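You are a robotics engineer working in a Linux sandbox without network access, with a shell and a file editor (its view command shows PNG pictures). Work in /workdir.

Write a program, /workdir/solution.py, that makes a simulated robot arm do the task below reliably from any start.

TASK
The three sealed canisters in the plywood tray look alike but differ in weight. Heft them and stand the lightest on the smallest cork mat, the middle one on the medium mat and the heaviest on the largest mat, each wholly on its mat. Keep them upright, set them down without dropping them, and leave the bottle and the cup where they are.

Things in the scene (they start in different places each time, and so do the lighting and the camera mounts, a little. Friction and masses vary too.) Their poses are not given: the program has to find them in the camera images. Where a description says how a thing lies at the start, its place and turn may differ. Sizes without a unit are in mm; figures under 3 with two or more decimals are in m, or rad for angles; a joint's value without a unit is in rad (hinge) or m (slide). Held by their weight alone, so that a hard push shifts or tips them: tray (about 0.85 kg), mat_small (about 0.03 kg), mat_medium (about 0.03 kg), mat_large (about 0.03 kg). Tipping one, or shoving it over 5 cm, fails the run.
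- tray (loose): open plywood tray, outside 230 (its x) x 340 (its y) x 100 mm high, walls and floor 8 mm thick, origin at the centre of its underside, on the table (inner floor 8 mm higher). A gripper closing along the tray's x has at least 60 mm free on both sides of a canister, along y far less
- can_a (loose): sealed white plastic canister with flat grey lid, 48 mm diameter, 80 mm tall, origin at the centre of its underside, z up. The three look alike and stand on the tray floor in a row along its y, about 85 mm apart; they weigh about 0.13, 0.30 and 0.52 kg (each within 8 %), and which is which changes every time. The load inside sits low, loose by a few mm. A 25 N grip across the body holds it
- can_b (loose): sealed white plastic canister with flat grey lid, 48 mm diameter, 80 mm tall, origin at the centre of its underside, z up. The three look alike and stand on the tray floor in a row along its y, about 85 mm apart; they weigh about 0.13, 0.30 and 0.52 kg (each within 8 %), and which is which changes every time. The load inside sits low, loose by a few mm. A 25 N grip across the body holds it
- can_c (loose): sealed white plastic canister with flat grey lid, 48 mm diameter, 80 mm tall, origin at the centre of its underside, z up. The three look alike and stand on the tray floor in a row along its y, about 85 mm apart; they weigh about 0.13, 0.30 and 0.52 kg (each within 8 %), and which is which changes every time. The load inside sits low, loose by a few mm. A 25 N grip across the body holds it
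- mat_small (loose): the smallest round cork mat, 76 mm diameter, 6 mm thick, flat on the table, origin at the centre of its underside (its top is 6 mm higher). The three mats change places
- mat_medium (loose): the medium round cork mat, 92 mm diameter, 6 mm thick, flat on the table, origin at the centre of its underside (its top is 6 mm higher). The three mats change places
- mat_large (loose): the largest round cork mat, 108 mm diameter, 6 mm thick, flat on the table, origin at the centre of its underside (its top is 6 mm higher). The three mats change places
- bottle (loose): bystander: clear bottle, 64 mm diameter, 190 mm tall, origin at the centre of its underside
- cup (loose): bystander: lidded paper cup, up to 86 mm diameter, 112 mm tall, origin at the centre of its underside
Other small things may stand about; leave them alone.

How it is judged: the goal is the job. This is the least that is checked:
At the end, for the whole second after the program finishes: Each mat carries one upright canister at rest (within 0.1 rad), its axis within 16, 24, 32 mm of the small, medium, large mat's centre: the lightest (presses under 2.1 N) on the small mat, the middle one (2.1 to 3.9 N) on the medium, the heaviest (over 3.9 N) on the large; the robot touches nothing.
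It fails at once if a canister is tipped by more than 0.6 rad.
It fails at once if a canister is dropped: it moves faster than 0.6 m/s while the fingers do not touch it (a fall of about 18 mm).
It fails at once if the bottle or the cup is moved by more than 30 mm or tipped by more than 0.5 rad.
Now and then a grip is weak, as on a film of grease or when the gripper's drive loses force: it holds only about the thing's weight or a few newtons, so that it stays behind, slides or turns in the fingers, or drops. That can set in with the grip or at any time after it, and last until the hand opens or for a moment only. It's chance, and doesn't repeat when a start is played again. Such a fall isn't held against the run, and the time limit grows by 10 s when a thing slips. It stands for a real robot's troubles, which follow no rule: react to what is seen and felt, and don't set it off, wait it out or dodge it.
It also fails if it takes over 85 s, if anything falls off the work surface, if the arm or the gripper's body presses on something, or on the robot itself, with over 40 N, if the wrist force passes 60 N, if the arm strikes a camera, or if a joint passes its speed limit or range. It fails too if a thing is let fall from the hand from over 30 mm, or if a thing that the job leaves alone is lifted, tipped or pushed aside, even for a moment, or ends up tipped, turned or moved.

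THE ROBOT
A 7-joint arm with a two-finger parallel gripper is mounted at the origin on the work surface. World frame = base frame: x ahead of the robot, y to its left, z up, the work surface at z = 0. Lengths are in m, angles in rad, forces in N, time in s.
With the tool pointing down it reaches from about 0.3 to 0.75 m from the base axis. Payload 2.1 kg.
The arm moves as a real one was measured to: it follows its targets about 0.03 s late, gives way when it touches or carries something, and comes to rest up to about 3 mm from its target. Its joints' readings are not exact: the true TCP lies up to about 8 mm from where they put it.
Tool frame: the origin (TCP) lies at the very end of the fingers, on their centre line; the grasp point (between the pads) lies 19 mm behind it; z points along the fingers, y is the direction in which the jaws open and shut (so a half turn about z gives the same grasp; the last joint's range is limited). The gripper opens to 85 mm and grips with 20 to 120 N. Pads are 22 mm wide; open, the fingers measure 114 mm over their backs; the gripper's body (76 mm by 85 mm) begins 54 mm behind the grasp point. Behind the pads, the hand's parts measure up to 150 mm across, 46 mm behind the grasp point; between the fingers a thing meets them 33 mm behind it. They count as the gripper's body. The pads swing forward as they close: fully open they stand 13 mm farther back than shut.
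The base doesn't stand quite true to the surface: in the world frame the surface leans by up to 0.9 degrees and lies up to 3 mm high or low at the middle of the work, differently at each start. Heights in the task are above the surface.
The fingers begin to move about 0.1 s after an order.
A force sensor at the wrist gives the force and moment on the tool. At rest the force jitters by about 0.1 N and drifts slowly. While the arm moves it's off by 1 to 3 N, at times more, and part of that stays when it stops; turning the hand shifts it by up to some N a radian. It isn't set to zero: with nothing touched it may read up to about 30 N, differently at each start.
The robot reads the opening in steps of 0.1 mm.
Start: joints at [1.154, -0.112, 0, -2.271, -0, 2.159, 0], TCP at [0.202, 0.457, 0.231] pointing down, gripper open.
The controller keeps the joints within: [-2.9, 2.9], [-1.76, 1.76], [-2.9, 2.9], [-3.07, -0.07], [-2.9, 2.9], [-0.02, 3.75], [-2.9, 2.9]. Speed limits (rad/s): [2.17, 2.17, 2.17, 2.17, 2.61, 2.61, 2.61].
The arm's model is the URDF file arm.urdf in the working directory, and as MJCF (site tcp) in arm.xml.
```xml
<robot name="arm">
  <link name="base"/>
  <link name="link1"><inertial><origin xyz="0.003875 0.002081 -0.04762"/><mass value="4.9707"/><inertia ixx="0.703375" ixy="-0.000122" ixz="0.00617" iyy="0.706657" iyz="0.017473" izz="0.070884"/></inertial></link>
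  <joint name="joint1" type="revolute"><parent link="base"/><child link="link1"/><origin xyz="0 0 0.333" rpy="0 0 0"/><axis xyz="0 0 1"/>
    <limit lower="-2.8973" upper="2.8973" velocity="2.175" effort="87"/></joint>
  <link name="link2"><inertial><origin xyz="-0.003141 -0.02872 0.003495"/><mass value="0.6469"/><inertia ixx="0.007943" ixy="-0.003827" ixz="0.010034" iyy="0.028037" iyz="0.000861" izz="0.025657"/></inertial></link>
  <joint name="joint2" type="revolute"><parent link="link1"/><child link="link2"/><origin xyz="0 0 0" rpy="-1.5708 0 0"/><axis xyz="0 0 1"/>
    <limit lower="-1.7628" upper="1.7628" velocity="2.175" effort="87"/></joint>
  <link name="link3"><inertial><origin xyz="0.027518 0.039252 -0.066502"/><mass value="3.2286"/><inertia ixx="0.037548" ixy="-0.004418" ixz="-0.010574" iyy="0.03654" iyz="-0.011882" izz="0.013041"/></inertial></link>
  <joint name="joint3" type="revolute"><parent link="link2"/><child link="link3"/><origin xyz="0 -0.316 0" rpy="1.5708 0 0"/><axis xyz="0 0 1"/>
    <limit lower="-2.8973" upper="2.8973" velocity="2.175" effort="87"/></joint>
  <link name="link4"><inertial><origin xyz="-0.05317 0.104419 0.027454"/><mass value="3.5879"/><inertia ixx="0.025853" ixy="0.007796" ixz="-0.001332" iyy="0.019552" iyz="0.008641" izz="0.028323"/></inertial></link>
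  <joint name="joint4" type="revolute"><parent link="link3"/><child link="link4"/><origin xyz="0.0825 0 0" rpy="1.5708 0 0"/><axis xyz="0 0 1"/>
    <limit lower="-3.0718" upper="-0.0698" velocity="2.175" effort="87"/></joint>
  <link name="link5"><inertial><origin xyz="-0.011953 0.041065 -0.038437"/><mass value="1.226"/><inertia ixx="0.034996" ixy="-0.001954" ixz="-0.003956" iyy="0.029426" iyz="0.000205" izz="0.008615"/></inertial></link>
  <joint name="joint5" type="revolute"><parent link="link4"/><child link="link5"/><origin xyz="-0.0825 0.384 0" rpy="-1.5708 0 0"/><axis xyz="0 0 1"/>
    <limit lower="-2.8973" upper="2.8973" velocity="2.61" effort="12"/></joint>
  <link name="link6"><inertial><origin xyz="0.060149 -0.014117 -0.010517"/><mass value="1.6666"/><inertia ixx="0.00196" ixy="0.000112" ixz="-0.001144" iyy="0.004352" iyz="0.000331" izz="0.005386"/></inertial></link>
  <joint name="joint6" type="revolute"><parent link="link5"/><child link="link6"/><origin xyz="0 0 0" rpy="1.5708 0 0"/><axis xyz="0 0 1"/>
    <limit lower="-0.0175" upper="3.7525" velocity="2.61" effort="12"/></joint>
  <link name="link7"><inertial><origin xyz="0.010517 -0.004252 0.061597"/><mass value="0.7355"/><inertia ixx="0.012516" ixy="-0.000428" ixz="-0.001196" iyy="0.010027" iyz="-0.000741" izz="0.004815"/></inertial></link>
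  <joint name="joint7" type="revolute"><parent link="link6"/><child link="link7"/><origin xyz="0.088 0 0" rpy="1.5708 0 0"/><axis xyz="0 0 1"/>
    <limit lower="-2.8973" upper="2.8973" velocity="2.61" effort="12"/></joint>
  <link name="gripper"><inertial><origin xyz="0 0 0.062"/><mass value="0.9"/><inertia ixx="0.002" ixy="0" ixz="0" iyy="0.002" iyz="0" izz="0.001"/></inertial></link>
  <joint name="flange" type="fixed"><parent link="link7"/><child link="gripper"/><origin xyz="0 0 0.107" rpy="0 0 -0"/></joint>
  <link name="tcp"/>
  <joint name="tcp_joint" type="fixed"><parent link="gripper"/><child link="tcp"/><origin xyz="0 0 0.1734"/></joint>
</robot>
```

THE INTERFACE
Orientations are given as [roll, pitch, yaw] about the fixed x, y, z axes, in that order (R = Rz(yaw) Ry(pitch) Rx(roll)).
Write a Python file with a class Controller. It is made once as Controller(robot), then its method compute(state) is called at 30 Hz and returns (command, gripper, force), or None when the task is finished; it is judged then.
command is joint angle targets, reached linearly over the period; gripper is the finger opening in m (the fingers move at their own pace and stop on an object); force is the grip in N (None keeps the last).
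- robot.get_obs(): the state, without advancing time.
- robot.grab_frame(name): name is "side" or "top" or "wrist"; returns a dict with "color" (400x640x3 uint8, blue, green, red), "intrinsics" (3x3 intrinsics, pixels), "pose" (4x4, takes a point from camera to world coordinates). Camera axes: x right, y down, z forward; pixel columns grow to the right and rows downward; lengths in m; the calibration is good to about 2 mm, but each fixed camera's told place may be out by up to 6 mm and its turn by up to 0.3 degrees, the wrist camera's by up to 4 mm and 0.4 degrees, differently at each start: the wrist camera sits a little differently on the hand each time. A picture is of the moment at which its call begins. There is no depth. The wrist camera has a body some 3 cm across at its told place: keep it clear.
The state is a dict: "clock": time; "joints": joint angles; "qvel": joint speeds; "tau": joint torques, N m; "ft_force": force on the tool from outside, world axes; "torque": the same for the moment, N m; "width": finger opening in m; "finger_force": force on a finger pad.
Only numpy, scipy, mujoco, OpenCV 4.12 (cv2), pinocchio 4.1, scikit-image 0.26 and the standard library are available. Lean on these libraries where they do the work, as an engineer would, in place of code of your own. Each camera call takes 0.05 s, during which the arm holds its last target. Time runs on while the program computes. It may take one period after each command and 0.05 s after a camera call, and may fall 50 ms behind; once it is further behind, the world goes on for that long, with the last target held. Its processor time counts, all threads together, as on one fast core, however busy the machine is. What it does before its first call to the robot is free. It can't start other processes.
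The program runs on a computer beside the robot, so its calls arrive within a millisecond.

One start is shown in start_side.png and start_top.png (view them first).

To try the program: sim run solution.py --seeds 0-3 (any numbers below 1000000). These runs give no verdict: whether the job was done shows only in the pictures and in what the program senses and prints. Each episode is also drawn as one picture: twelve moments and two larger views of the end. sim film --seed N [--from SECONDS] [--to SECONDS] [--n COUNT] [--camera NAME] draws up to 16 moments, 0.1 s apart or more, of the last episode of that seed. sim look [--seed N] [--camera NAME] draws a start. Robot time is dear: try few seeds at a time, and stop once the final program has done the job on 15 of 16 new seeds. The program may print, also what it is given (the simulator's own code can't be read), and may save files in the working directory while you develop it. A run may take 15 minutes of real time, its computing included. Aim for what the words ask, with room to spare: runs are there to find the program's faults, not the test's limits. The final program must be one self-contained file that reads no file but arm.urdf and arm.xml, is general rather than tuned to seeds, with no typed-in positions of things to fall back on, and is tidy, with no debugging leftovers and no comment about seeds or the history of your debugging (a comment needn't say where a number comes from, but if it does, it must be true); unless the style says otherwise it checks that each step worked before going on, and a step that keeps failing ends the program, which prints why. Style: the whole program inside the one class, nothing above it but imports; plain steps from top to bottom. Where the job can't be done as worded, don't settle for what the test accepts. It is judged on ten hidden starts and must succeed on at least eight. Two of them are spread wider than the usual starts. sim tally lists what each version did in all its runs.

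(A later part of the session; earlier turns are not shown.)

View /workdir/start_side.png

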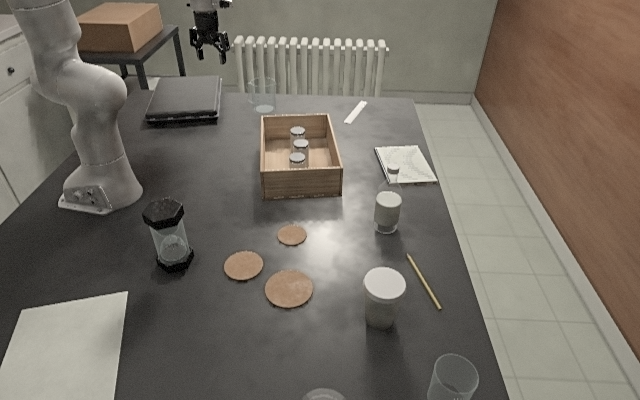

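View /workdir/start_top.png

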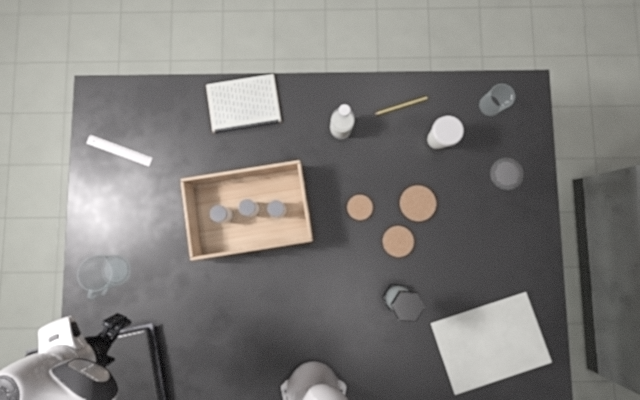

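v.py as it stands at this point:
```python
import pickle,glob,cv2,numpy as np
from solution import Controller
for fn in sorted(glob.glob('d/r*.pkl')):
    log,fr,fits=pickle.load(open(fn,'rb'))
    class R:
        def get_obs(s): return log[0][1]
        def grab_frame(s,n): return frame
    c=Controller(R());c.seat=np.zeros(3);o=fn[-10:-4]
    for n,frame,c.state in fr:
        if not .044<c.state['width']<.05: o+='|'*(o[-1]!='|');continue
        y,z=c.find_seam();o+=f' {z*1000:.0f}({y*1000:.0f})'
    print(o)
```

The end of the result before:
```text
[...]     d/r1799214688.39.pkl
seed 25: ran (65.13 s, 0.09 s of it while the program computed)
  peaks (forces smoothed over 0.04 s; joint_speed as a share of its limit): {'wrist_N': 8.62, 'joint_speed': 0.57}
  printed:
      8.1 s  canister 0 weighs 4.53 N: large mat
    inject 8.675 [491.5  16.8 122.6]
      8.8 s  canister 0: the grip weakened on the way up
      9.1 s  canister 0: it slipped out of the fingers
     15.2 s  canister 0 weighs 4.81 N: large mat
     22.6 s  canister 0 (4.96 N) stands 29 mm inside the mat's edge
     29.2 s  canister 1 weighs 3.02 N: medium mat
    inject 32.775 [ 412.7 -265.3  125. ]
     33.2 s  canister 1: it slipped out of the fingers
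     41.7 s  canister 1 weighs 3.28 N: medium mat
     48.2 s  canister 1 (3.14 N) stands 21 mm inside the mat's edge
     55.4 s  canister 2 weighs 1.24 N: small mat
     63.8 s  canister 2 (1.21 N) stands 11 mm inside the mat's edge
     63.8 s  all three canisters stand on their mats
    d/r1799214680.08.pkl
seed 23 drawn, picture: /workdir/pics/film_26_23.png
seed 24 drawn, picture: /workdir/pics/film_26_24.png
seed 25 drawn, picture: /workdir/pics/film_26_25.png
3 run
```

```bash
cd /workdir; sed -n 1,260p solution.py; awk 'length>115' solution.py; wc -l solution.py
```

```bash
cd /workdir; sim run solution.py --seeds 1000-1007
```

```text
import cv2
import mujoco
import numpy as np
from scipy import ndimage
from scipy.optimize import least_squares
from scipy.spatial import cKDTree
from scipy.spatial.transform import Rotation
from skimage.feature import peak_local_max
from skimage.filters import threshold_otsu


class Controller:
    """Hefts three canisters and stands each on the mat that matches its weight.

    The steps are generators: every `yield` sends the current targets for one period.
    A canister's position is the centre of its lid, a mat's the centre of its top.
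    """

    PERIOD = 1 / 30
    CAN_RADIUS, CAN_HEIGHT = 0.024, 0.080
    LID_RADIUS = 0.0235     # as the edge fit sees it
    WEIGHTS = 9.81 * np.array([0.13, 0.30, 0.52])
    MAT_NAMES, MAT_RADII, MAT_TOP = ("small", "medium", "large"), (0.038, 0.046, 0.054), 0.006
    TRAY_HALF, TRAY_HEIGHT, TRAY_WALL = np.array([0.115, 0.170]), 0.100, 0.008
    GRIP, SAFE_GRIP, OPEN = 45.0, 25.0, 0.076
    DEPTH = 0.042           # of the TCP below the lid in a grasp
    TRAVEL = 0.175          # TCP height at which a held canister clears the tray
    MARGIN = 0.005          # least cork that must show all round a placed canister
    TRIES = 5

    class Retry(Exception):
        """A step did not work; the canister has to be found and picked up anew."""

    def __init__(self, robot):
        self.robot = robot
        self.model = mujoco.MjModel.from_xml_path("arm.xml")
        self.data = mujoco.MjData(self.model)
        self.joints = np.array(robot.get_obs()["joints"])
        self.opening = self.OPEN
        self.held = None
        self.fell = False
        self.placed = {}    # canister: mat
        self.steps = self.job()

    def compute(self, state):
        self.state = state
        try:
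            next(self.steps)
        except StopIteration:
            return None
        except RuntimeError as reason:
            self.say(f"giving up: {reason}")
            return None
        return self.joints, self.opening, self.GRIP

    def say(self, text):
        print(f"{self.state['clock']:5.1f} s  {text}")

    # -------------------------------------------------------------- the job

    def job(self):
        self.survey()
        yield from self.align()
        tries = [0, 0, 0]
        while len(self.placed) < 3:
            can = min({0, 1, 2} - set(self.placed))
            if tries[can] == self.TRIES:
                raise RuntimeError(f"canister {can} was not placed in {self.TRIES} tries")
            tries[can] += 1
            try:
                yield from self.locate(can)
                yield from self.grasp(can)
                mat = yield from self.heft(can)
                yield from self.carry(can, mat)
                yield from self.set_down(can, mat)
                yield from self.inspect(can, mat)
            except self.Retry as reason:
                self.say(f"canister {can}: {reason}")
                yield from self.recover(can)
        self.say("all three canisters stand on their mats")

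    def survey(self):
        """Find the tray, the canisters, the mats and the outlines of all else from above."""
        frame, res = self.robot.grab_frame("top"), 0.002
        eye = frame["pose"][:3, 3]
        picture, to_world = self.flatten(frame, np.array([0.5, 0, self.TRAY_HEIGHT]), 0.64, res)
        picture = cv2.GaussianBlur(picture, (0, 0), 1)
        grid = to_world(np.dstack(np.meshgrid(*map(np.arange, picture.shape[:2]))))
        in_reach = (grid[..., 0] > 0.15) & (grid[..., 0] < 0.9)

        redness = (picture[..., 2] - picture[..., 0]) * in_reach
        wooden = ndimage.binary_fill_holes(redness > 0.7 * threshold_otsu(redness[in_reach]))
        core = self.distance_inside(wooden) * res > 0.07
        if not core.any():
            raise RuntimeError("the tray is not in the top picture")
        tray = self.distance_inside(~core) * res <= 0.07
        corners = to_world(cv2.boxPoints(cv2.minAreaRect(cv2.findNonZero(np.uint8(tray)))))
        along = max(np.diff(corners[:3], axis=0), key=np.linalg.norm)
        self.tray_yaw = np.arctan2(along[1], along[0]) % np.pi
        self.tray_centre = corners.mean(axis=0)
        from_tray = self.outside_tray(grid)

        greyness = -cv2.GaussianBlur(self.warmth(picture), (0, 0), 0.012 / res)
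        lids = peak_local_max(greyness, min_distance=round(0.035 / res), num_peaks=3,
                              threshold_abs=-1, labels=np.int32(from_tray < -0.03))
        self.cans = [self.at_height(eye, grid[row, col], self.TRAY_WALL + self.CAN_HEIGHT)
                     for row, col in lids]
        self.cans.sort(key=lambda lid: lid[1])

        cork = self.distance_inside(wooden & (from_tray > 0)) * res
        discs = peak_local_max(cork, min_distance=round(0.04 / res), num_peaks=3, threshold_abs=0.022)
        self.mats = [self.at_height(eye, grid[row, col], self.MAT_TOP) for row, col in discs[::-1]]
        if len(self.cans) < 3 or len(self.mats) < 3:
            raise RuntimeError(f"{len(self.cans)} canisters and {len(self.mats)} mats were found")

        edges = (cv2.Canny(np.uint8(picture), 45, 80) > 0) & (from_tray > 0.012)
        for row, col in discs:
            edges &= np.linalg.norm(grid - grid[row, col], axis=2) > cork[row, col] + 0.012
        self.outlines = cKDTree(grid[edges][:, :2])

    def align(self):
        """Shift the survey by the difference between the two cameras' views of one lid."""
        surveyed = self.cans[0]
        yield from self.locate(0)
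        shift = self.cans[0] - surveyed
        self.cans[1:] = [lid + shift for lid in self.cans[1:]]
        self.mats = [mat + shift for mat in self.mats]
        self.tray_centre = self.tray_centre + shift
        self.outlines = cKDTree(self.outlines.data + shift[:2])

    def locate(self, can):
        """Bring the hand over a canister and measure its lid; search if it is not there."""
        if (yield from self.measure_lid(can)):
            return
        self.say(f"canister {can} is not where it was expected: searching")
        height = self.cans[can][2]
        for spot in [self.cans[can], *np.linspace(np.mean(self.mats, axis=0), self.tray_centre, 3)]:
            yield from self.travel(spot, self.yaw(), self.TRAVEL + 0.08)
            frame = self.robot.grab_frame("wrist")
            for lid in self.find_discs(frame, np.append(spot[:2], height), self.LID_RADIUS, 0.15, count=6):
                if self.others(can).query(lid[:2])[0] > 0.035 and self.outlines.query(lid[:2])[0] > 0.012:
                    self.cans[can] = lid
                    if (yield from self.measure_lid(can)):
                        return
        raise RuntimeError(f"canister {can} is not seen standing anywhere; it may have fallen over")

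    def grasp(self, can):
        """Go down round the canister, tare the force sensor and close the fingers."""
        lid, yaw = self.cans[can], self.yaw()
        yield from self.move(lid + [0, 0, 0.025], yaw)
        free = yield from self.vertical_force(0.2)
        if (yield from self.move(lid - [0, 0, self.DEPTH], yaw, speed=0.06,
                                 stop=lambda: self.state["ft_force"][2] > free + 6)):
            raise self.Retry("the hand met something on its way down")
        yield from self.wait(0.2)
        self.tare = yield from self.vertical_force(0.5)
        self.opening = 0.0
        yield from self.wait(0.7)
        if abs(self.state["width"] - 2 * self.CAN_RADIUS) > 0.005:
            raise self.Retry(f"the fingers closed to {1000 * self.state['width']:.0f} mm")
        if self.grip_is_weak():
            raise self.Retry(f"the pads press with only {self.state['finger_force']:.0f} N")
        position, rotation = self.kinematics(self.state["joints"])
        self.held = can
        self.landing = position[2]                  # TCP height at which the canister stands
        self.seat = rotation.T @ (lid - position)   # the lid in the tool frame
        self.seat[1], self.seam = self.find_seam()

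    def heft(self, can):
        """Lift the canister just clear, weigh it and return the mat it belongs on."""
        yield from self.move(self.target() + [0, 0, 0.012], self.yaw(), speed=0.015)
        yield from self.wait(0.2)
        self.weight = self.tare - (yield from self.vertical_force(0.6))
        self.check_grip()
        mat = self.mat_for(self.weight)
        if mat is None or mat in self.placed.values():
            raise self.Retry(f"{self.weight:.2f} N fits none of the canisters still to be placed")
        self.say(f"canister {can} weighs {self.weight:.2f} N: {self.MAT_NAMES[mat]} mat")
        return mat

    def carry(self, can, mat):
        """Take the canister over its mat and measure the mat, looking past the canister."""
        if (yield from self.rise(speed=0.12, stop=self.grip_is_weak)):
            raise self.Retry("the grip weakened on the way up")
        self.check_grip()
        yaw = self.free_yaw(self.mats[mat], can)
        ahead = self.pointing_down(yaw)[:, 0]
        for past, height in ((0.02, self.TRAVEL), (0.04, self.TRAVEL + 0.07)):
            yield from self.travel(self.mats[mat] + past * ahead, yaw, height)
            seen = self.find_discs(self.robot.grab_frame("wrist"), self.mats[mat], self.MAT_RADII[mat], 0.035)
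            if seen:
                self.mats[mat] = seen[0]
                return
        raise RuntimeError(f"the wrist camera does not find the {self.MAT_NAMES[mat]} mat")

    def set_down(self, can, mat):
        """Lower the canister on to the mat and let go, which weighs it a second time."""
        self.cans[can] = self.mats[mat] + [0, 0, self.CAN_HEIGHT]
        standing = self.cans[can] - self.pointing_down(self.yaw()) @ self.seat
        self.landing = standing[2]
        yield from self.move(np.append(standing[:2], self.TRAVEL), self.yaw())
        hanging = yield from self.touch_down()
        yield from self.release()
        self.weight = (self.weight + (yield from self.vertical_force(0.3)) - hanging) / 2
        yield from self.rise()

    def inspect(self, can, mat):
        """Check that the canister stands wholly on the mat, and that the mat is the right one."""
        yield from self.wait(0.2)
        seen = self.find_discs(self.robot.grab_frame("wrist"), self.cans[can], self.LID_RADIUS, 0.03)
        if not seen:
            raise self.Retry("it is not seen standing on its mat")
        self.cans[can] = seen[0]
        margin = self.margin(can, mat)
        if margin < self.MARGIN:
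            raise self.Retry("it does not stand well inside the mat's edge")
        if self.mat_for(self.weight) != mat:
            raise self.Retry("its second weighing does not bear out the first")
        self.placed[can] = mat
        self.say(f"canister {can} ({self.weight:.2f} N) stands {1000 * margin:.0f} mm inside the mat's edge")

    def recover(self, can):
        """Put down whatever is still held and get the hand clear; after a fall, check for knocks."""
        if self.held is not None:
            try:
                yield from self.touch_down()
            except self.Retry as reason:
                self.say(f"canister {can}: {reason}")
        yield from self.release()
        yield from self.rise()
        if self.fell:
            self.fell = False
            for other, mat in list(self.placed.items()):
                if np.linalg.norm(self.cans[other] - self.cans[can]) > 0.2:
                    continue
                if not (yield from self.measure_lid(other)) or self.margin(other, mat) < self.MARGIN:
                    self.say(f"canister {other} was knocked out of place")
                    del self.placed[other]

    # ------------------------------------------------------------ hand work

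    def measure_lid(self, can):
        """Look at the canister's expected place from above; True if its lid is there."""
        yield from self.travel(self.cans[can], self.free_yaw(self.cans[can], can), self.TRAVEL)
        seen = self.find_discs(self.robot.grab_frame("wrist"), self.cans[can], self.LID_RADIUS, 0.035)
        if not seen or self.others(can).query(seen[0][:2])[0] < 0.035:
            return False
        self.cans[can] = seen[0]
        return True

    def touch_down(self):
        """Lower the held canister until what is below carries it; return the force while it hung."""
        if self.target()[2] > self.landing + 0.055:
            yield from self.move(np.append(self.target()[:2], self.landing + 0.045), self.yaw(), speed=0.12)
        yield from self.wait(0.2)
        hanging = yield from self.vertical_force(0.3)
        expected = self.landing + max(0, self.find_seam()[1] - self.seam)
        goal, yaw = self.target(), self.yaw()
        while self.state["ft_force"][2] < hanging + 2.0:
            if goal[2] < self.landing - 0.012:
506 solution.py
```

```text
seed 1000: ran (47.11 s, 0.09 s of it while the program computed)
  peaks (forces smoothed over 0.04 s; joint_speed as a share of its limit): {'wrist_N': 8.31, 'joint_speed': 0.53}
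  printed:
      7.5 s  canister 0 weighs 0.99 N: small mat
     15.3 s  canister 0 (1.08 N) stands 13 mm inside the mat's edge
     22.0 s  canister 1 weighs 3.19 N: medium mat
     30.4 s  canister 1 (3.07 N) stands 21 mm inside the mat's edge
     37.9 s  canister 2 weighs 5.46 N: large mat
     45.8 s  canister 2 (5.29 N) stands 28 mm inside the mat's edge
     45.8 s  all three canisters stand on their mats
seed 1001: ran (46.26 s, 0.11 s of it while the program computed)
  peaks (forces smoothed over 0.04 s; joint_speed as a share of its limit): {'wrist_N': 7.02, 'joint_speed': 0.58}
  printed:
      7.7 s  canister 0 weighs 5.31 N: large mat
     14.9 s  canister 0 (5.29 N) stands 29 mm inside the mat's edge
     21.4 s  canister 1 weighs 2.75 N: medium mat
     29.6 s  canister 1 (2.81 N) stands 20 mm inside the mat's edge
     37.0 s  canister 2 weighs 1.55 N: small mat
     44.9 s  canister 2 (1.36 N) stands 12 mm inside the mat's edge
     44.9 s  all three canisters stand on their mats
seed 1002: ran (46.95 s, 0.1 s of it while the program computed)
  peaks (forces smoothed over 0.04 s; joint_speed as a share of its limit): {'wrist_N': 7.65, 'joint_speed': 0.55}
  printed:
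      7.5 s  canister 0 weighs 4.61 N: large mat
     15.6 s  canister 0 (4.85 N) stands 28 mm inside the mat's edge
     23.2 s  canister 1 weighs 1.39 N: small mat
     31.0 s  canister 1 (1.52 N) stands 12 mm inside the mat's edge
     37.9 s  canister 2 weighs 3.14 N: medium mat
     45.6 s  canister 2 (3.13 N) stands 21 mm inside the mat's edge
     45.6 s  all three canisters stand on their mats
seed 1003: ran (46.5 s, 0.08 s of it while the program computed)
  peaks (forces smoothed over 0.04 s; joint_speed as a share of its limit): {'wrist_N': 7.89, 'joint_speed': 0.51}
  printed:
      7.5 s  canister 0 weighs 2.99 N: medium mat
     15.4 s  canister 0 (2.85 N) stands 21 mm inside the mat's edge
     22.8 s  canister 1 weighs 1.27 N: small mat
     30.5 s  canister 1 (1.42 N) stands 12 mm inside the mat's edge
     37.5 s  canister 2 weighs 4.65 N: large mat
     45.1 s  canister 2 (4.77 N) stands 28 mm inside the mat's edge
     45.1 s  all three canisters stand on their mats
seed 1004: ran (55.92 s, 0.07 s of it while the program computed)
  peaks (forces smoothed over 0.04 s; joint_speed as a share of its limit): {'wrist_N': 8.95, 'joint_speed': 0.58}
  printed:
      6.1 s  canister 0: the pads press with only 3 N
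     10.7 s  canister 0: the pads press with only 6 N
     17.0 s  canister 0 weighs 3.35 N: medium mat
     24.7 s  canister 0 (3.12 N) stands 21 mm inside the mat's edge
     31.7 s  canister 1 weighs 1.40 N: small mat
     39.7 s  canister 1 (1.23 N) stands 11 mm inside the mat's edge
     46.6 s  canister 2 weighs 5.13 N: large mat
     54.6 s  canister 2 (5.17 N) stands 29 mm inside the mat's edge
     54.6 s  all three canisters stand on their mats
seed 1005: ran (48.38 s, 0.07 s of it while the program computed)
  peaks (forces smoothed over 0.04 s; joint_speed as a share of its limit): {'wrist_N': 6.78, 'joint_speed': 0.57}
  printed:
      7.5 s  canister 0 weighs 2.98 N: medium mat
     15.2 s  canister 0 (3.08 N) stands 21 mm inside the mat's edge
     22.2 s  canister 1 weighs 4.82 N: large mat
     30.6 s  canister 1 (4.98 N) stands 29 mm inside the mat's edge
     38.3 s  canister 2 weighs 1.23 N: small mat
     47.0 s  canister 2 (1.28 N) stands 12 mm inside the mat's edge
     47.0 s  all three canisters stand on their mats
seed 1006: ran (60.56 s, 0.09 s of it while the program computed)
  peaks (forces smoothed over 0.04 s; joint_speed as a share of its limit): {'wrist_N': 7.83, 'joint_speed': 0.5}
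  printed:
      5.5 s  canister 0: the pads press with only 5 N
     11.8 s  canister 0 weighs 4.80 N: large mat
     20.1 s  canister 0 (4.93 N) stands 27 mm inside the mat's edge
     27.4 s  canister 1: 1.87 N fits none of the canisters still to be placed
     35.1 s  canister 1 weighs 1.04 N: small mat
     43.4 s  canister 1 (0.99 N) stands 13 mm inside the mat's edge
     50.8 s  canister 2 weighs 3.26 N: medium mat
     59.2 s  canister 2 (3.05 N) stands 21 mm inside the mat's edge
     59.2 s  all three canisters stand on their mats
seed 1007: ran (47.28 s, 0.09 s of it while the program computed)
  peaks (forces smoothed over 0.04 s; joint_speed as a share of its limit): {'wrist_N': 6.86, 'joint_speed': 0.4}
  printed:
      8.0 s  canister 0 weighs 2.97 N: medium mat
     15.7 s  canister 0 (3.19 N) stands 21 mm inside the mat's edge
     22.7 s  canister 1 weighs 5.20 N: large mat
     30.6 s  canister 1 (5.19 N) stands 28 mm inside the mat's edge
     38.0 s  canister 2 weighs 1.70 N: small mat
     45.9 s  canister 2 (1.44 N) stands 13 mm inside the mat's edge
     45.9 s  all three canisters stand on their mats
seed 1000 drawn, picture: /workdir/pics/film_34_1000.png
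seed 1001 drawn, picture: /workdir/pics/film_34_1001.png
seed 1002 drawn, picture: /workdir/pics/film_34_1002.png
seed 1003 drawn, picture: /workdir/pics/film_34_1003.png
seed 1004 drawn, picture: /workdir/pics/film_34_1004.png
seed 1005 drawn, picture: /workdir/pics/film_34_1005.png
seed 1006 drawn, picture: /workdir/pics/film_34_1006.png
seed 1007 drawn, picture: /workdir/pics/film_34_1007.png
8 run
```

```bash
cd /workdir; sim run solution.py --seeds 1008-1015; python3 -c "
import cv2,glob,numpy as np
for nm,a in (('a',1000),('b',1008)):
    im=[cv2.imread(glob.glob(f'pics/film_*_{s}.png')[0]) for s in range(a,a+8)]
    im=[np.hstack([cv2.resize(i[450:675,900:],(400,300)),cv2.resize(i[:225,:300],(200,150)).repeat(2,0)[:,:0],i[740:1040,640:1200]]) for i in im]
    cv2.imwrite(nm+'.png',np.vstack([np.hstack(im[i:i+2]) for i in range(0,8,2)]))"; sim tally
```

View /workdir/a.png

View /workdir/b.png

```text
seed 1008: ran (52.33 s, 0.09 s of it while the program computed)
  peaks (forces smoothed over 0.04 s; joint_speed as a share of its limit): {'wrist_N': 7.43, 'joint_speed': 0.49}
  printed:
      5.9 s  canister 0: the pads press with only 4 N
     12.1 s  canister 0 weighs 5.60 N: large mat
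     20.1 s  canister 0 (5.60 N) stands 30 mm inside the mat's edge
     27.6 s  canister 1 weighs 1.13 N: small mat
     35.7 s  canister 1 (1.15 N) stands 12 mm inside the mat's edge
     43.2 s  canister 2 weighs 2.81 N: medium mat
     51.0 s  canister 2 (2.84 N) stands 20 mm inside the mat's edge
     51.0 s  all three canisters stand on their mats
seed 1009: ran (49.77 s, 0.12 s of it while the program computed)
  peaks (forces smoothed over 0.04 s; joint_speed as a share of its limit): {'wrist_N': 7.63, 'joint_speed': 0.46}
  printed:
      7.6 s  canister 0 weighs 5.29 N: large mat
     15.1 s  canister 0 (5.39 N) stands 29 mm inside the mat's edge
     22.1 s  canister 1 weighs 3.21 N: medium mat
     31.3 s  canister 1 (2.96 N) stands 21 mm inside the mat's edge
     39.7 s  canister 2 weighs 1.35 N: small mat
     48.4 s  canister 2 (1.39 N) stands 13 mm inside the mat's edge
     48.4 s  all three canisters stand on their mats
seed 1010: ran (47.37 s, 0.08 s of it while the program computed)
  peaks (forces smoothed over 0.04 s; joint_speed as a share of its limit): {'wrist_N': 6.93, 'joint_speed': 0.49}
  printed:
      7.4 s  canister 0 weighs 3.08 N: medium mat
     15.6 s  canister 0 (2.96 N) stands 20 mm inside the mat's edge
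     22.9 s  canister 1 weighs 1.48 N: small mat
     30.8 s  canister 1 (1.36 N) stands 12 mm inside the mat's edge
     37.8 s  canister 2 weighs 5.18 N: large mat
     46.0 s  canister 2 (5.21 N) stands 29 mm inside the mat's edge
     46.0 s  all three canisters stand on their mats
seed 1011: ran (49.87 s, 0.12 s of it while the program computed)
  peaks (forces smoothed over 0.04 s; joint_speed as a share of its limit): {'wrist_N': 7.07, 'joint_speed': 0.48}
  printed:
      7.5 s  canister 0 weighs 5.12 N: large mat
     16.1 s  canister 0 (5.07 N) stands 29 mm inside the mat's edge
     23.8 s  canister 1 weighs 1.56 N: small mat
     32.7 s  canister 1 (1.47 N) stands 9 mm inside the mat's edge
     40.4 s  canister 2 weighs 3.20 N: medium mat
     48.5 s  canister 2 (3.22 N) stands 20 mm inside the mat's edge
     48.5 s  all three canisters stand on their mats
seed 1012: ran (47.92 s, 0.07 s of it while the program computed)
  peaks (forces smoothed over 0.04 s; joint_speed as a share of its limit): {'wrist_N': 7.96, 'joint_speed': 0.7}
  printed:
      6.8 s  canister 0 weighs 3.28 N: medium mat
     15.1 s  canister 0 (3.19 N) stands 20 mm inside the mat's edge
     22.7 s  canister 1 weighs 1.29 N: small mat
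     30.7 s  canister 1 (1.15 N) stands 11 mm inside the mat's edge
     38.0 s  canister 2 weighs 5.22 N: large mat
     46.6 s  canister 2 (5.00 N) stands 28 mm inside the mat's edge
     46.6 s  all three canisters stand on their mats
seed 1013: ran (52.48 s, 0.07 s of it while the program computed)
  peaks (forces smoothed over 0.04 s; joint_speed as a share of its limit): {'wrist_N': 7.51, 'joint_speed': 0.54}
  printed:
      8.2 s  canister 0 weighs 3.31 N: medium mat
     15.7 s  canister 0 (3.13 N) stands 20 mm inside the mat's edge
     20.6 s  canister 1: the pads press with only 18 N
     26.9 s  canister 1 weighs 1.24 N: small mat
     35.3 s  canister 1 (1.26 N) stands 11 mm inside the mat's edge
     42.7 s  canister 2 weighs 5.34 N: large mat
     51.1 s  canister 2 (5.29 N) stands 29 mm inside the mat's edge
     51.1 s  all three canisters stand on their mats
seed 1014: ran (47.92 s, 0.07 s of it while the program computed)
  peaks (forces smoothed over 0.04 s; joint_speed as a share of its limit): {'wrist_N': 7.55, 'joint_speed': 0.4}
  printed:
      8.2 s  canister 0 weighs 5.08 N: large mat
     16.4 s  canister 0 (4.84 N) stands 28 mm inside the mat's edge
     23.9 s  canister 1 weighs 3.06 N: medium mat
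     31.6 s  canister 1 (3.00 N) stands 20 mm inside the mat's edge
     38.4 s  canister 2 weighs 1.43 N: small mat
     46.6 s  canister 2 (1.40 N) stands 12 mm inside the mat's edge
     46.6 s  all three canisters stand on their mats
seed 1015: ran (49.73 s, 0.08 s of it while the program computed)
  peaks (forces smoothed over 0.04 s; joint_speed as a share of its limit): {'wrist_N': 7.88, 'joint_speed': 0.65}
  printed:
      6.7 s  canister 0 weighs 1.36 N: small mat
     15.0 s  canister 0 (1.32 N) stands 12 mm inside the mat's edge
     22.7 s  canister 1 weighs 3.26 N: medium mat
     31.6 s  canister 1 (3.29 N) stands 20 mm inside the mat's edge
     39.9 s  canister 2 weighs 5.28 N: large mat
     48.4 s  canister 2 (5.08 N) stands 29 mm inside the mat's edge
     48.4 s  all three canisters stand on their mats
seed 1008 drawn, picture: /workdir/pics/film_42_1008.png
seed 1009 drawn, picture: /workdir/pics/film_42_1009.png
seed 1010 drawn, picture: /workdir/pics/film_42_1010.png
seed 1011 drawn, picture: /workdir/pics/film_42_1011.png
seed 1012 drawn, picture: /workdir/pics/film_42_1012.png
seed 1013 drawn, picture: /workdir/pics/film_42_1013.png
seed 1014 drawn, picture: /workdir/pics/film_42_1014.png
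seed 1015 drawn, picture: /workdir/pics/film_42_1015.png
8 run
version 1, p0.py: 1 runs, on seeds 0; peak wrist force 0 N, highest fall 0 mm, largest shift of a thing to be left alone 0 mm
version 2, base.py: 1 runs, on seeds 0; peak wrist force 2 N, highest fall 0 mm, largest shift of a thing to be left alone 0 mm
version 3, dev.py: 3 runs, on seeds 0-2; peak wrist force 8 N, highest fall 3 mm, largest shift of a thing to be left alone 706 mm
version 4, dev.py: 6 runs, on seeds 3-8; peak wrist force 8 N, highest fall 3 mm, largest shift of a thing to be left alone 632 mm
version 5, drop.py: 4 runs, on seeds 11-14; peak wrist force 7 N, highest fall 82 mm, largest shift of a thing to be left alone 490 mm
version 6, dev.py: 8 runs, on seeds 15-22; peak wrist force 9 N, highest fall 3 mm, largest shift of a thing to be left alone 678 mm
version 7, drop.py: 3 runs, on seeds 23-25; peak wrist force 9 N, highest fall 60 mm, largest shift of a thing to be left alone 704 mm
version 8, solution.py as it stands: 16 runs, on seeds 1000-1015; peak wrist force 9 N, highest fall 3 mm, largest shift of a thing to be left alone 685 mm
```

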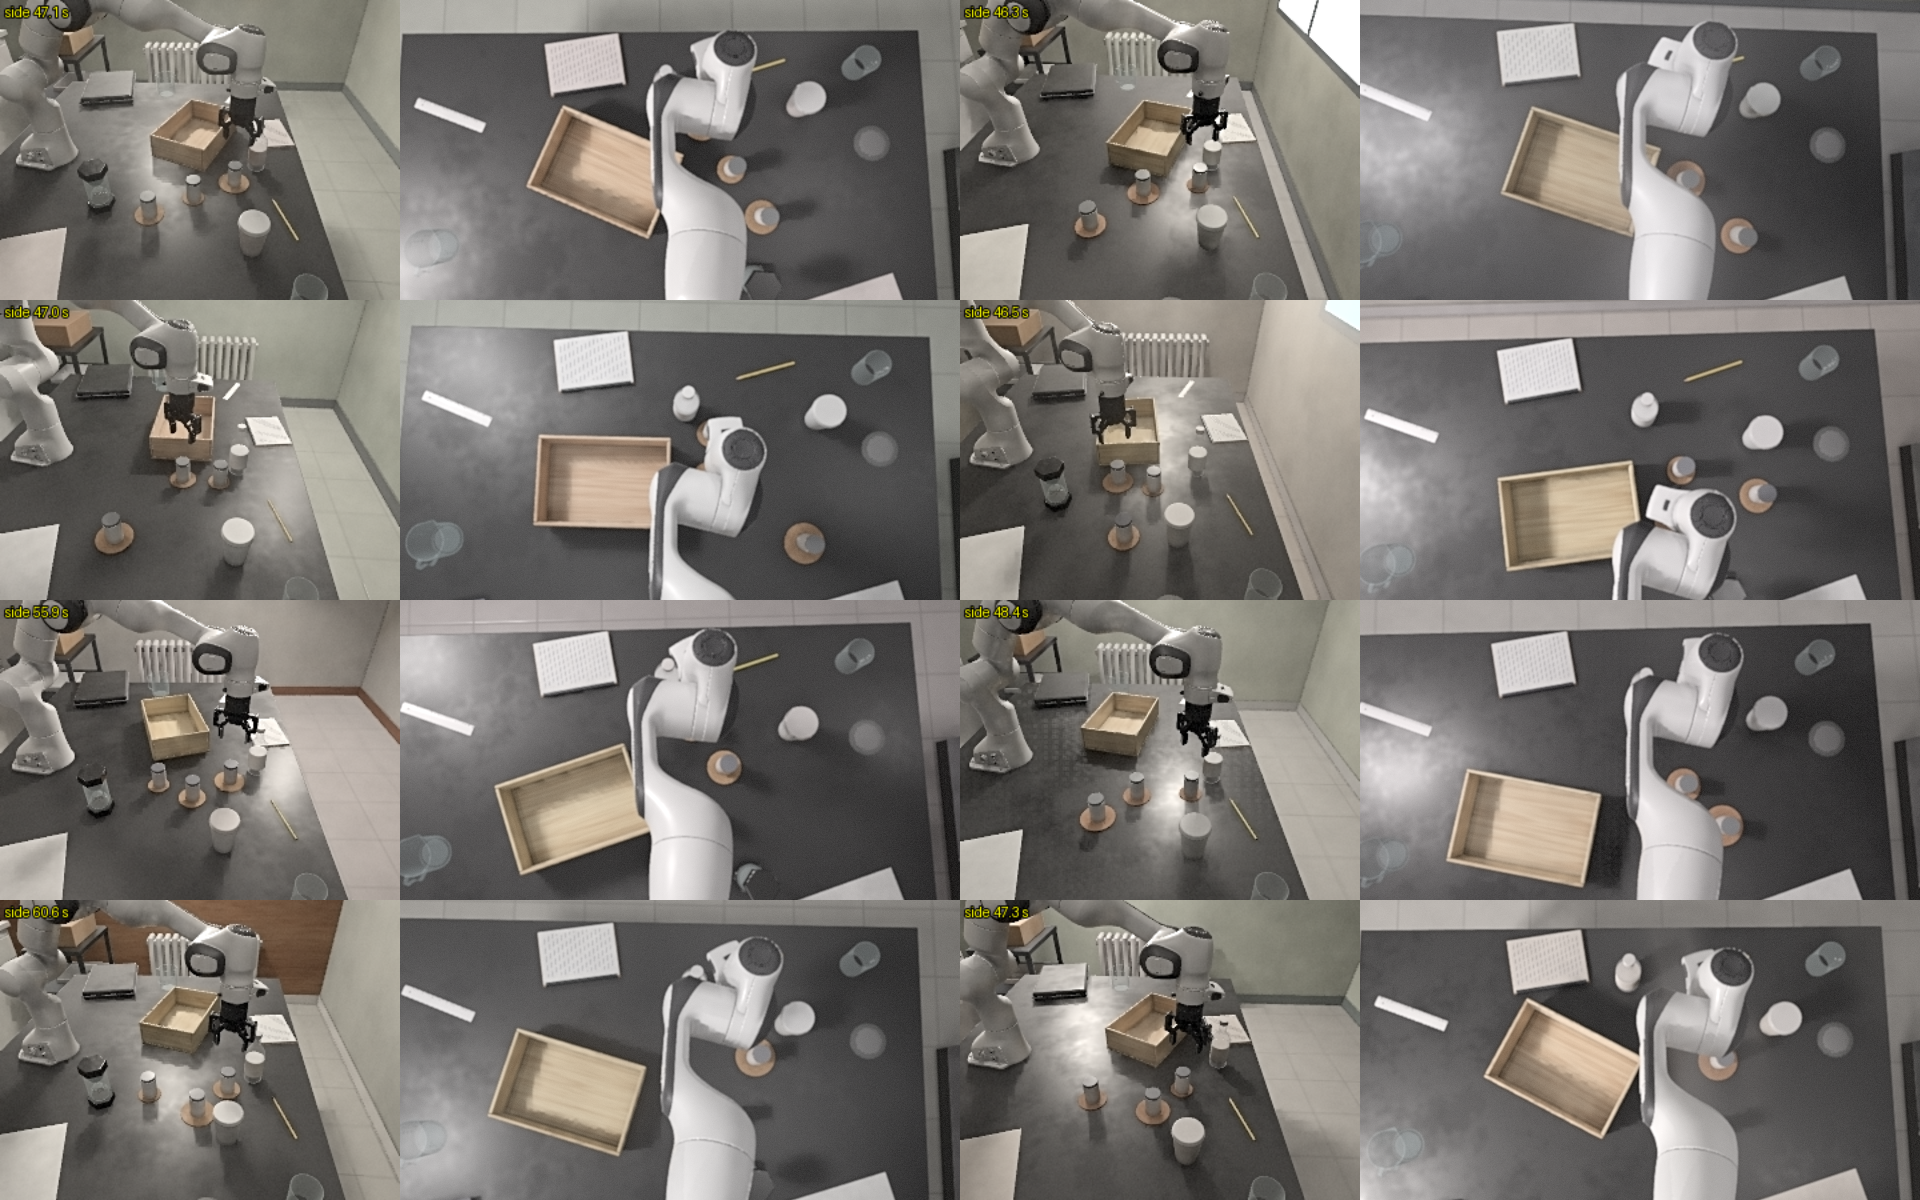

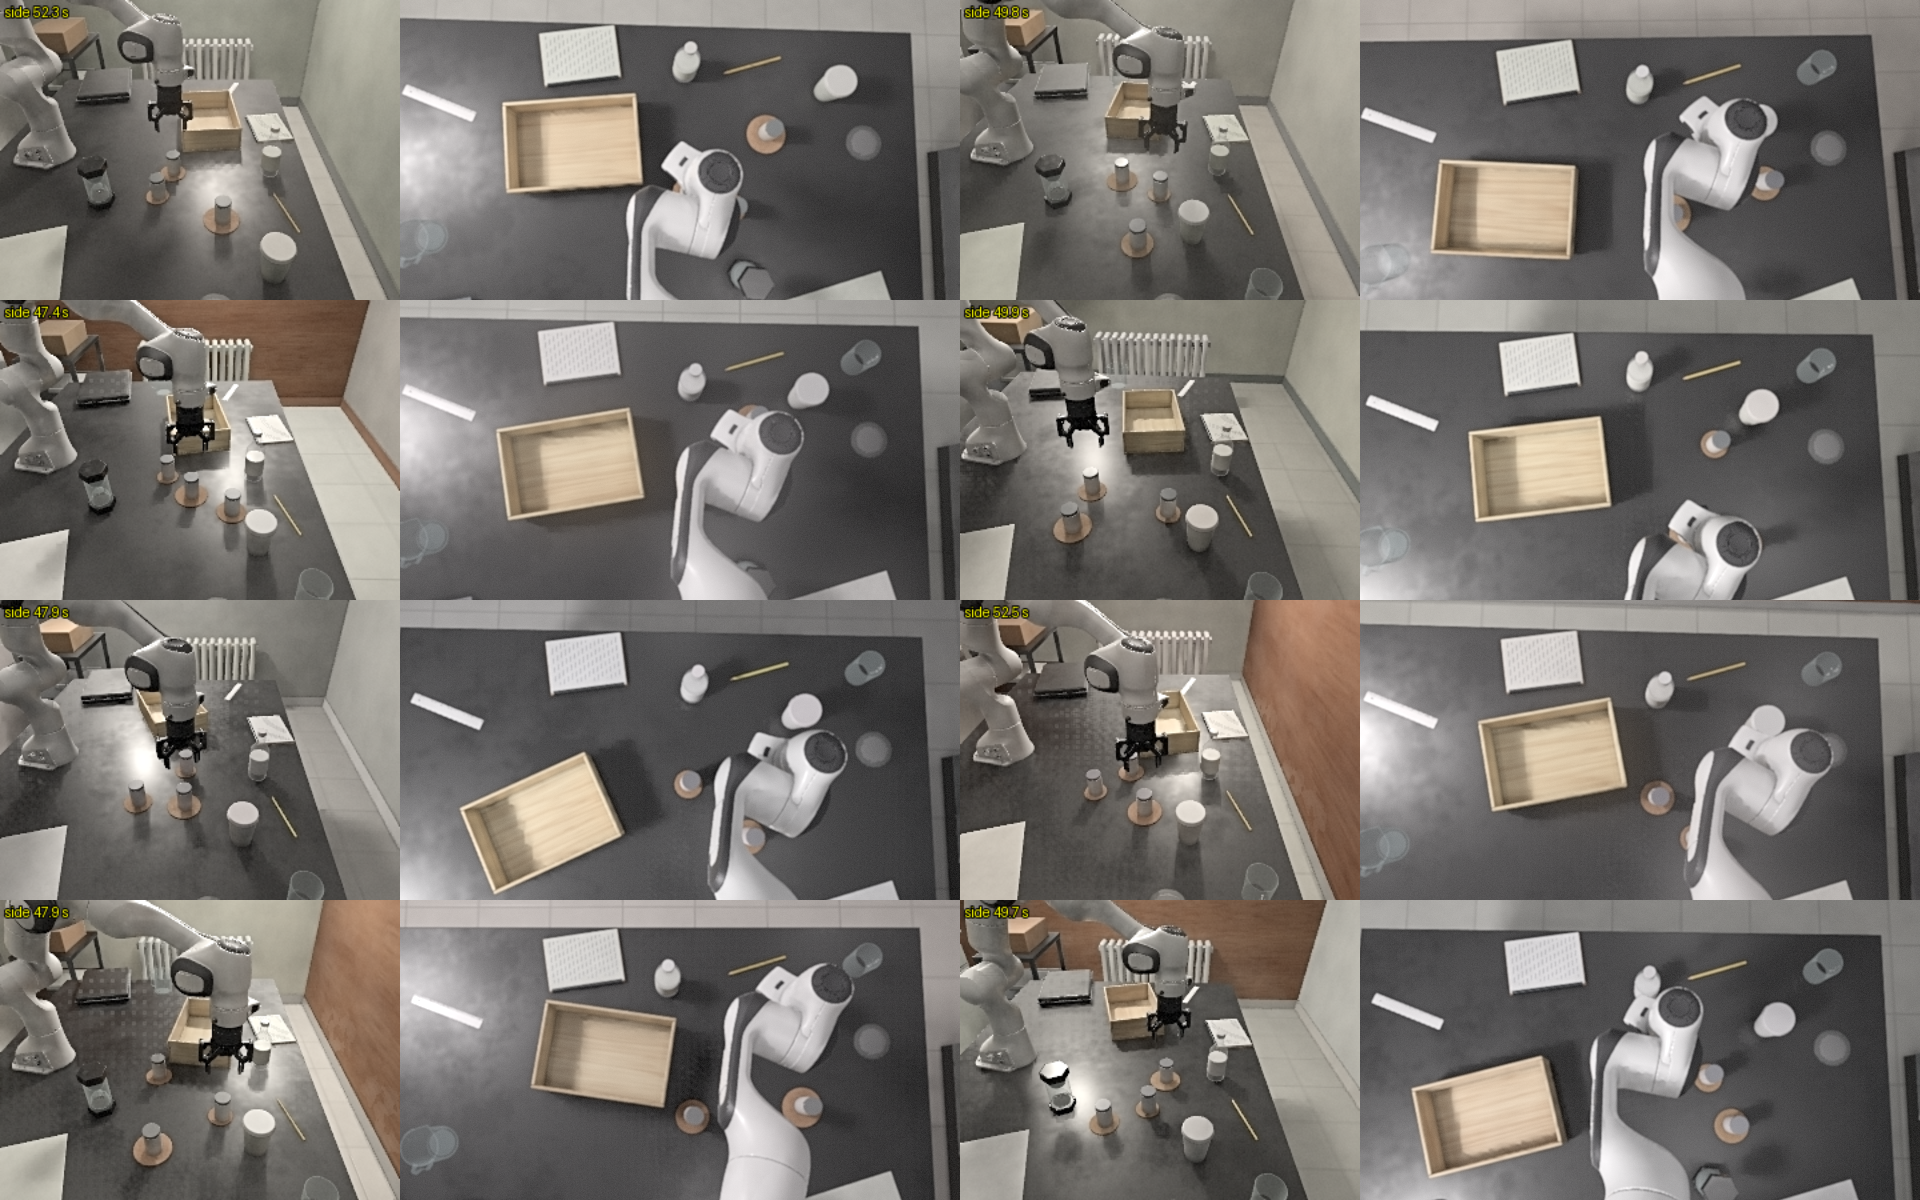

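```bash
cd /workdir; cat > v.py <<'E'
import pickle,glob,cv2,numpy as np,subprocess
from solution import Controller
fs=sorted(glob.glob('d/r*.pkl'))
for name,grp in (('v3 (706)',fs[:3]),('v4 (632)',fs[3:9]),('v5 (490)',fs[9:13]),('v6 (678)',fs[13:21]),('v7 (704)',fs[21:])):
    out=[]
    for fn in grp:
        log=pickle.load(open(fn,'rb'))[0]
        class R:
            def get_obs(s): return log[0][1]
        c=Controller(R());w=np.array([l[1]['width'] for l in log]);P=np.array([c.kinematics(l[1]['joints'])[0] for l in log]);h=w<.05
        best=0
        for i in np.flatnonzero(h[1:]&~h[:-1])+1:
            j=i+(np.argmin(h[i:]) or len(h)-i);best=max(best,np.linalg.norm((P[j-1]-P[i])[:2]))
        out.append(round(best*1000))
    print(name,out)
ims=[]
for s in range(1000,1016):
    p=subprocess.run(f'sim look --seed {s} --camera top',shell=True,capture_output=True,text=True).stdout.split()[-1]
    e=cv2.imread(glob.glob(f'pics/film_*_{s}.png')[0])[675:,600:]
    a=cv2.imread(p)
    f=cv2.imread(glob.glob(f'pics/film_*_{s}.png')[0])
    d=cv2.absdiff(f[:225,:300],f[450:675,900:]);ims.append(cv2.resize(np.uint8(np.clip(d*3.+f[:225,:300]*.25,0,255)),(480,360)))
cv2.imwrite('a.png',np.vstack([np.hstack(ims[i:i+4]) for i in range(0,16,4)]))
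E
python3 v.py
```

View /workdir/a.png

```text
v3 (706) [713, 531, 484]
v4 (632) [549, 637, 607, 571, 546, 609]
v5 (490) [496, 487, 331, 176]
v6 (678) [681, 597, 493, 687, 596, 435, 568, 597]
v7 (704) [526, 715, 690]
```

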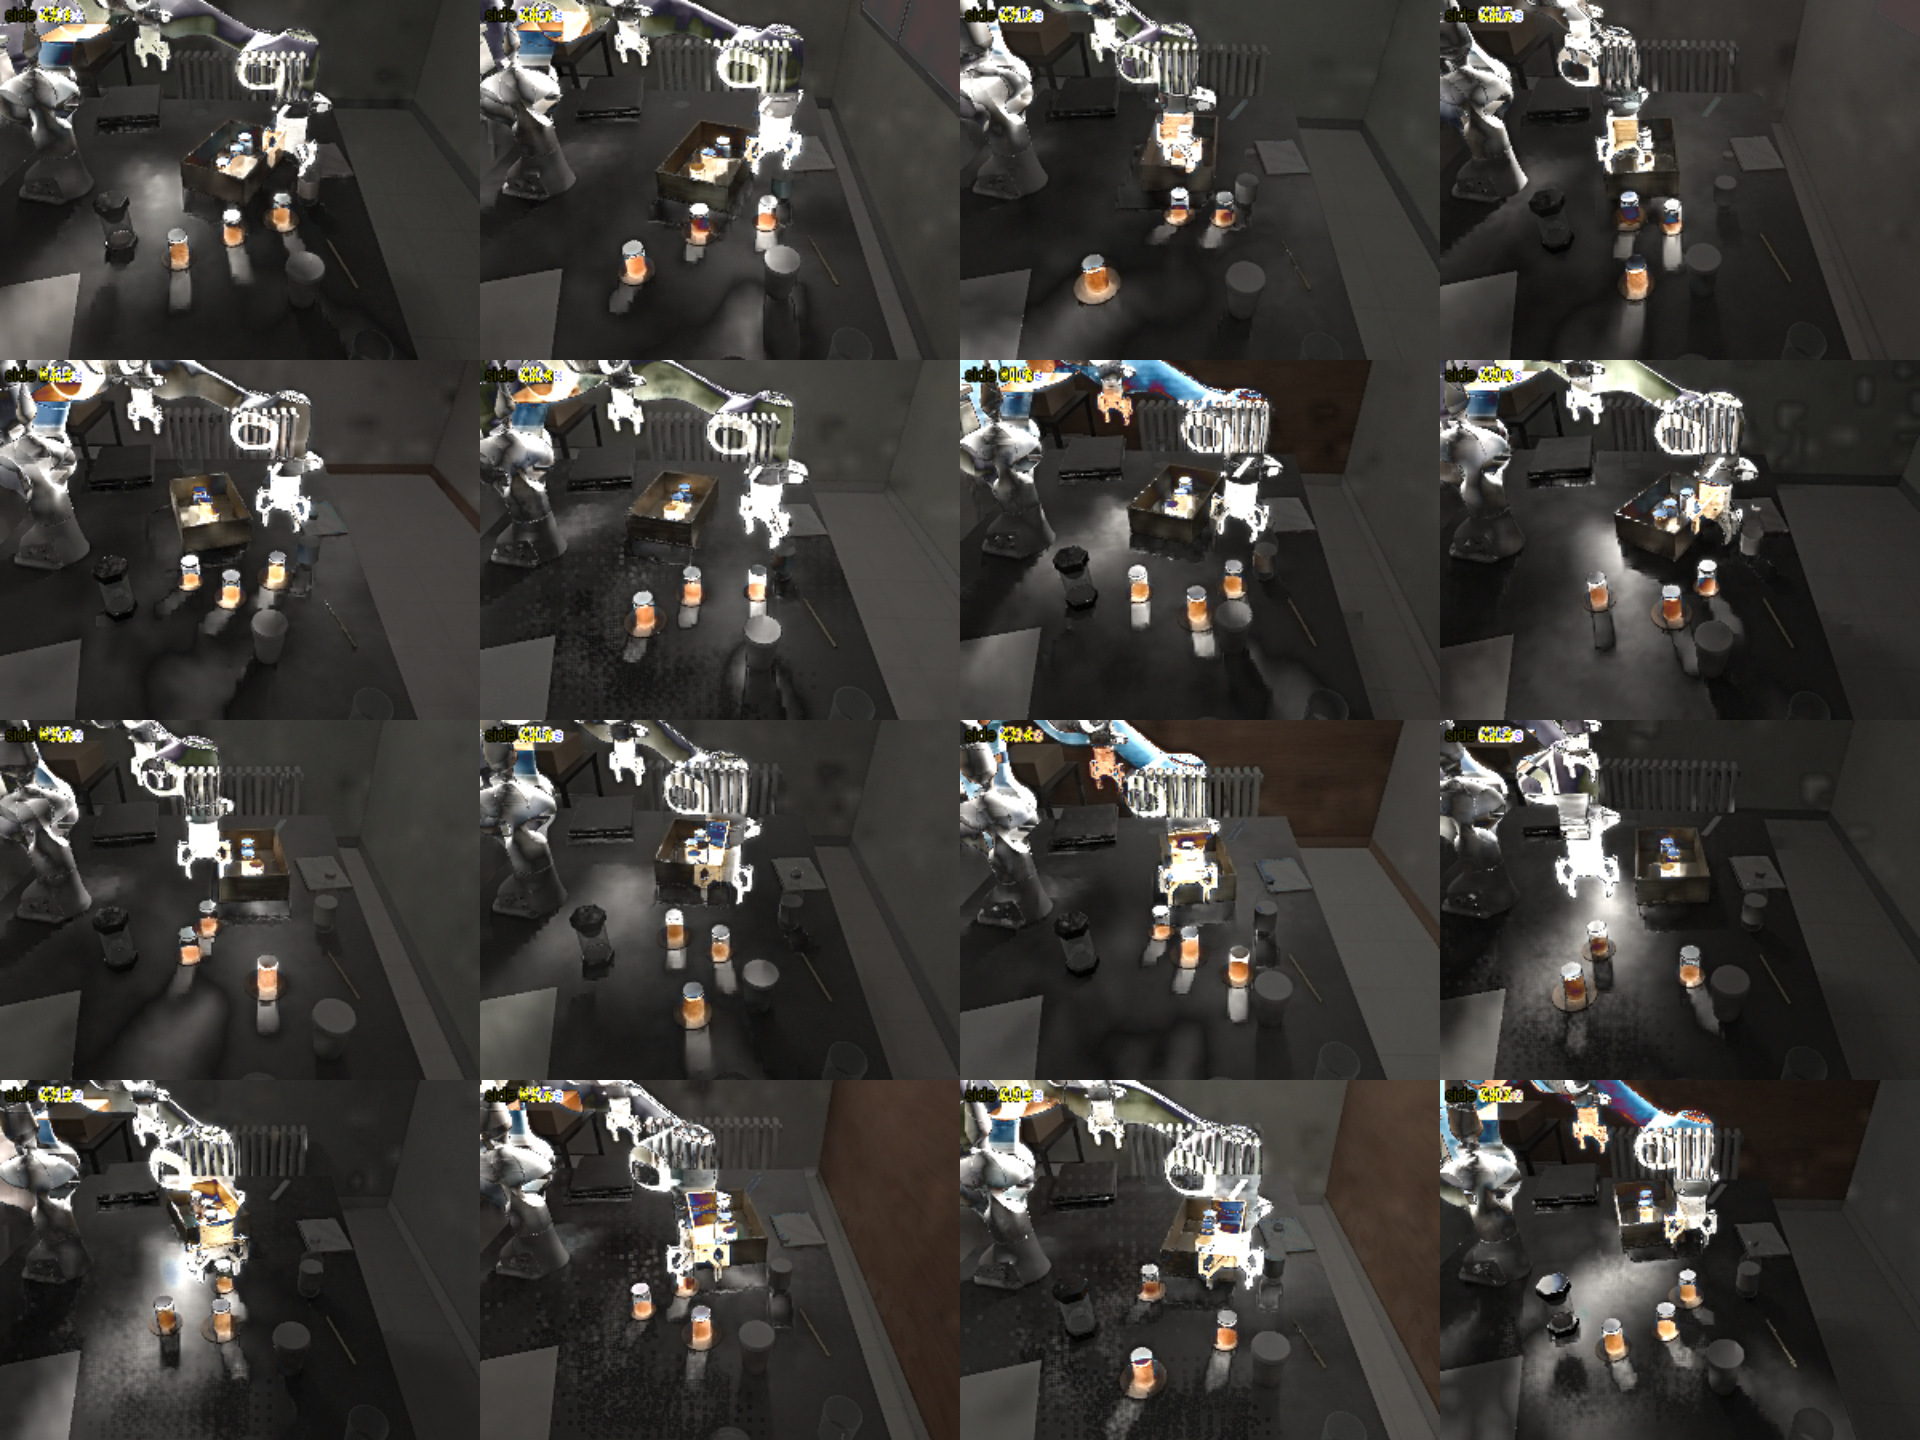

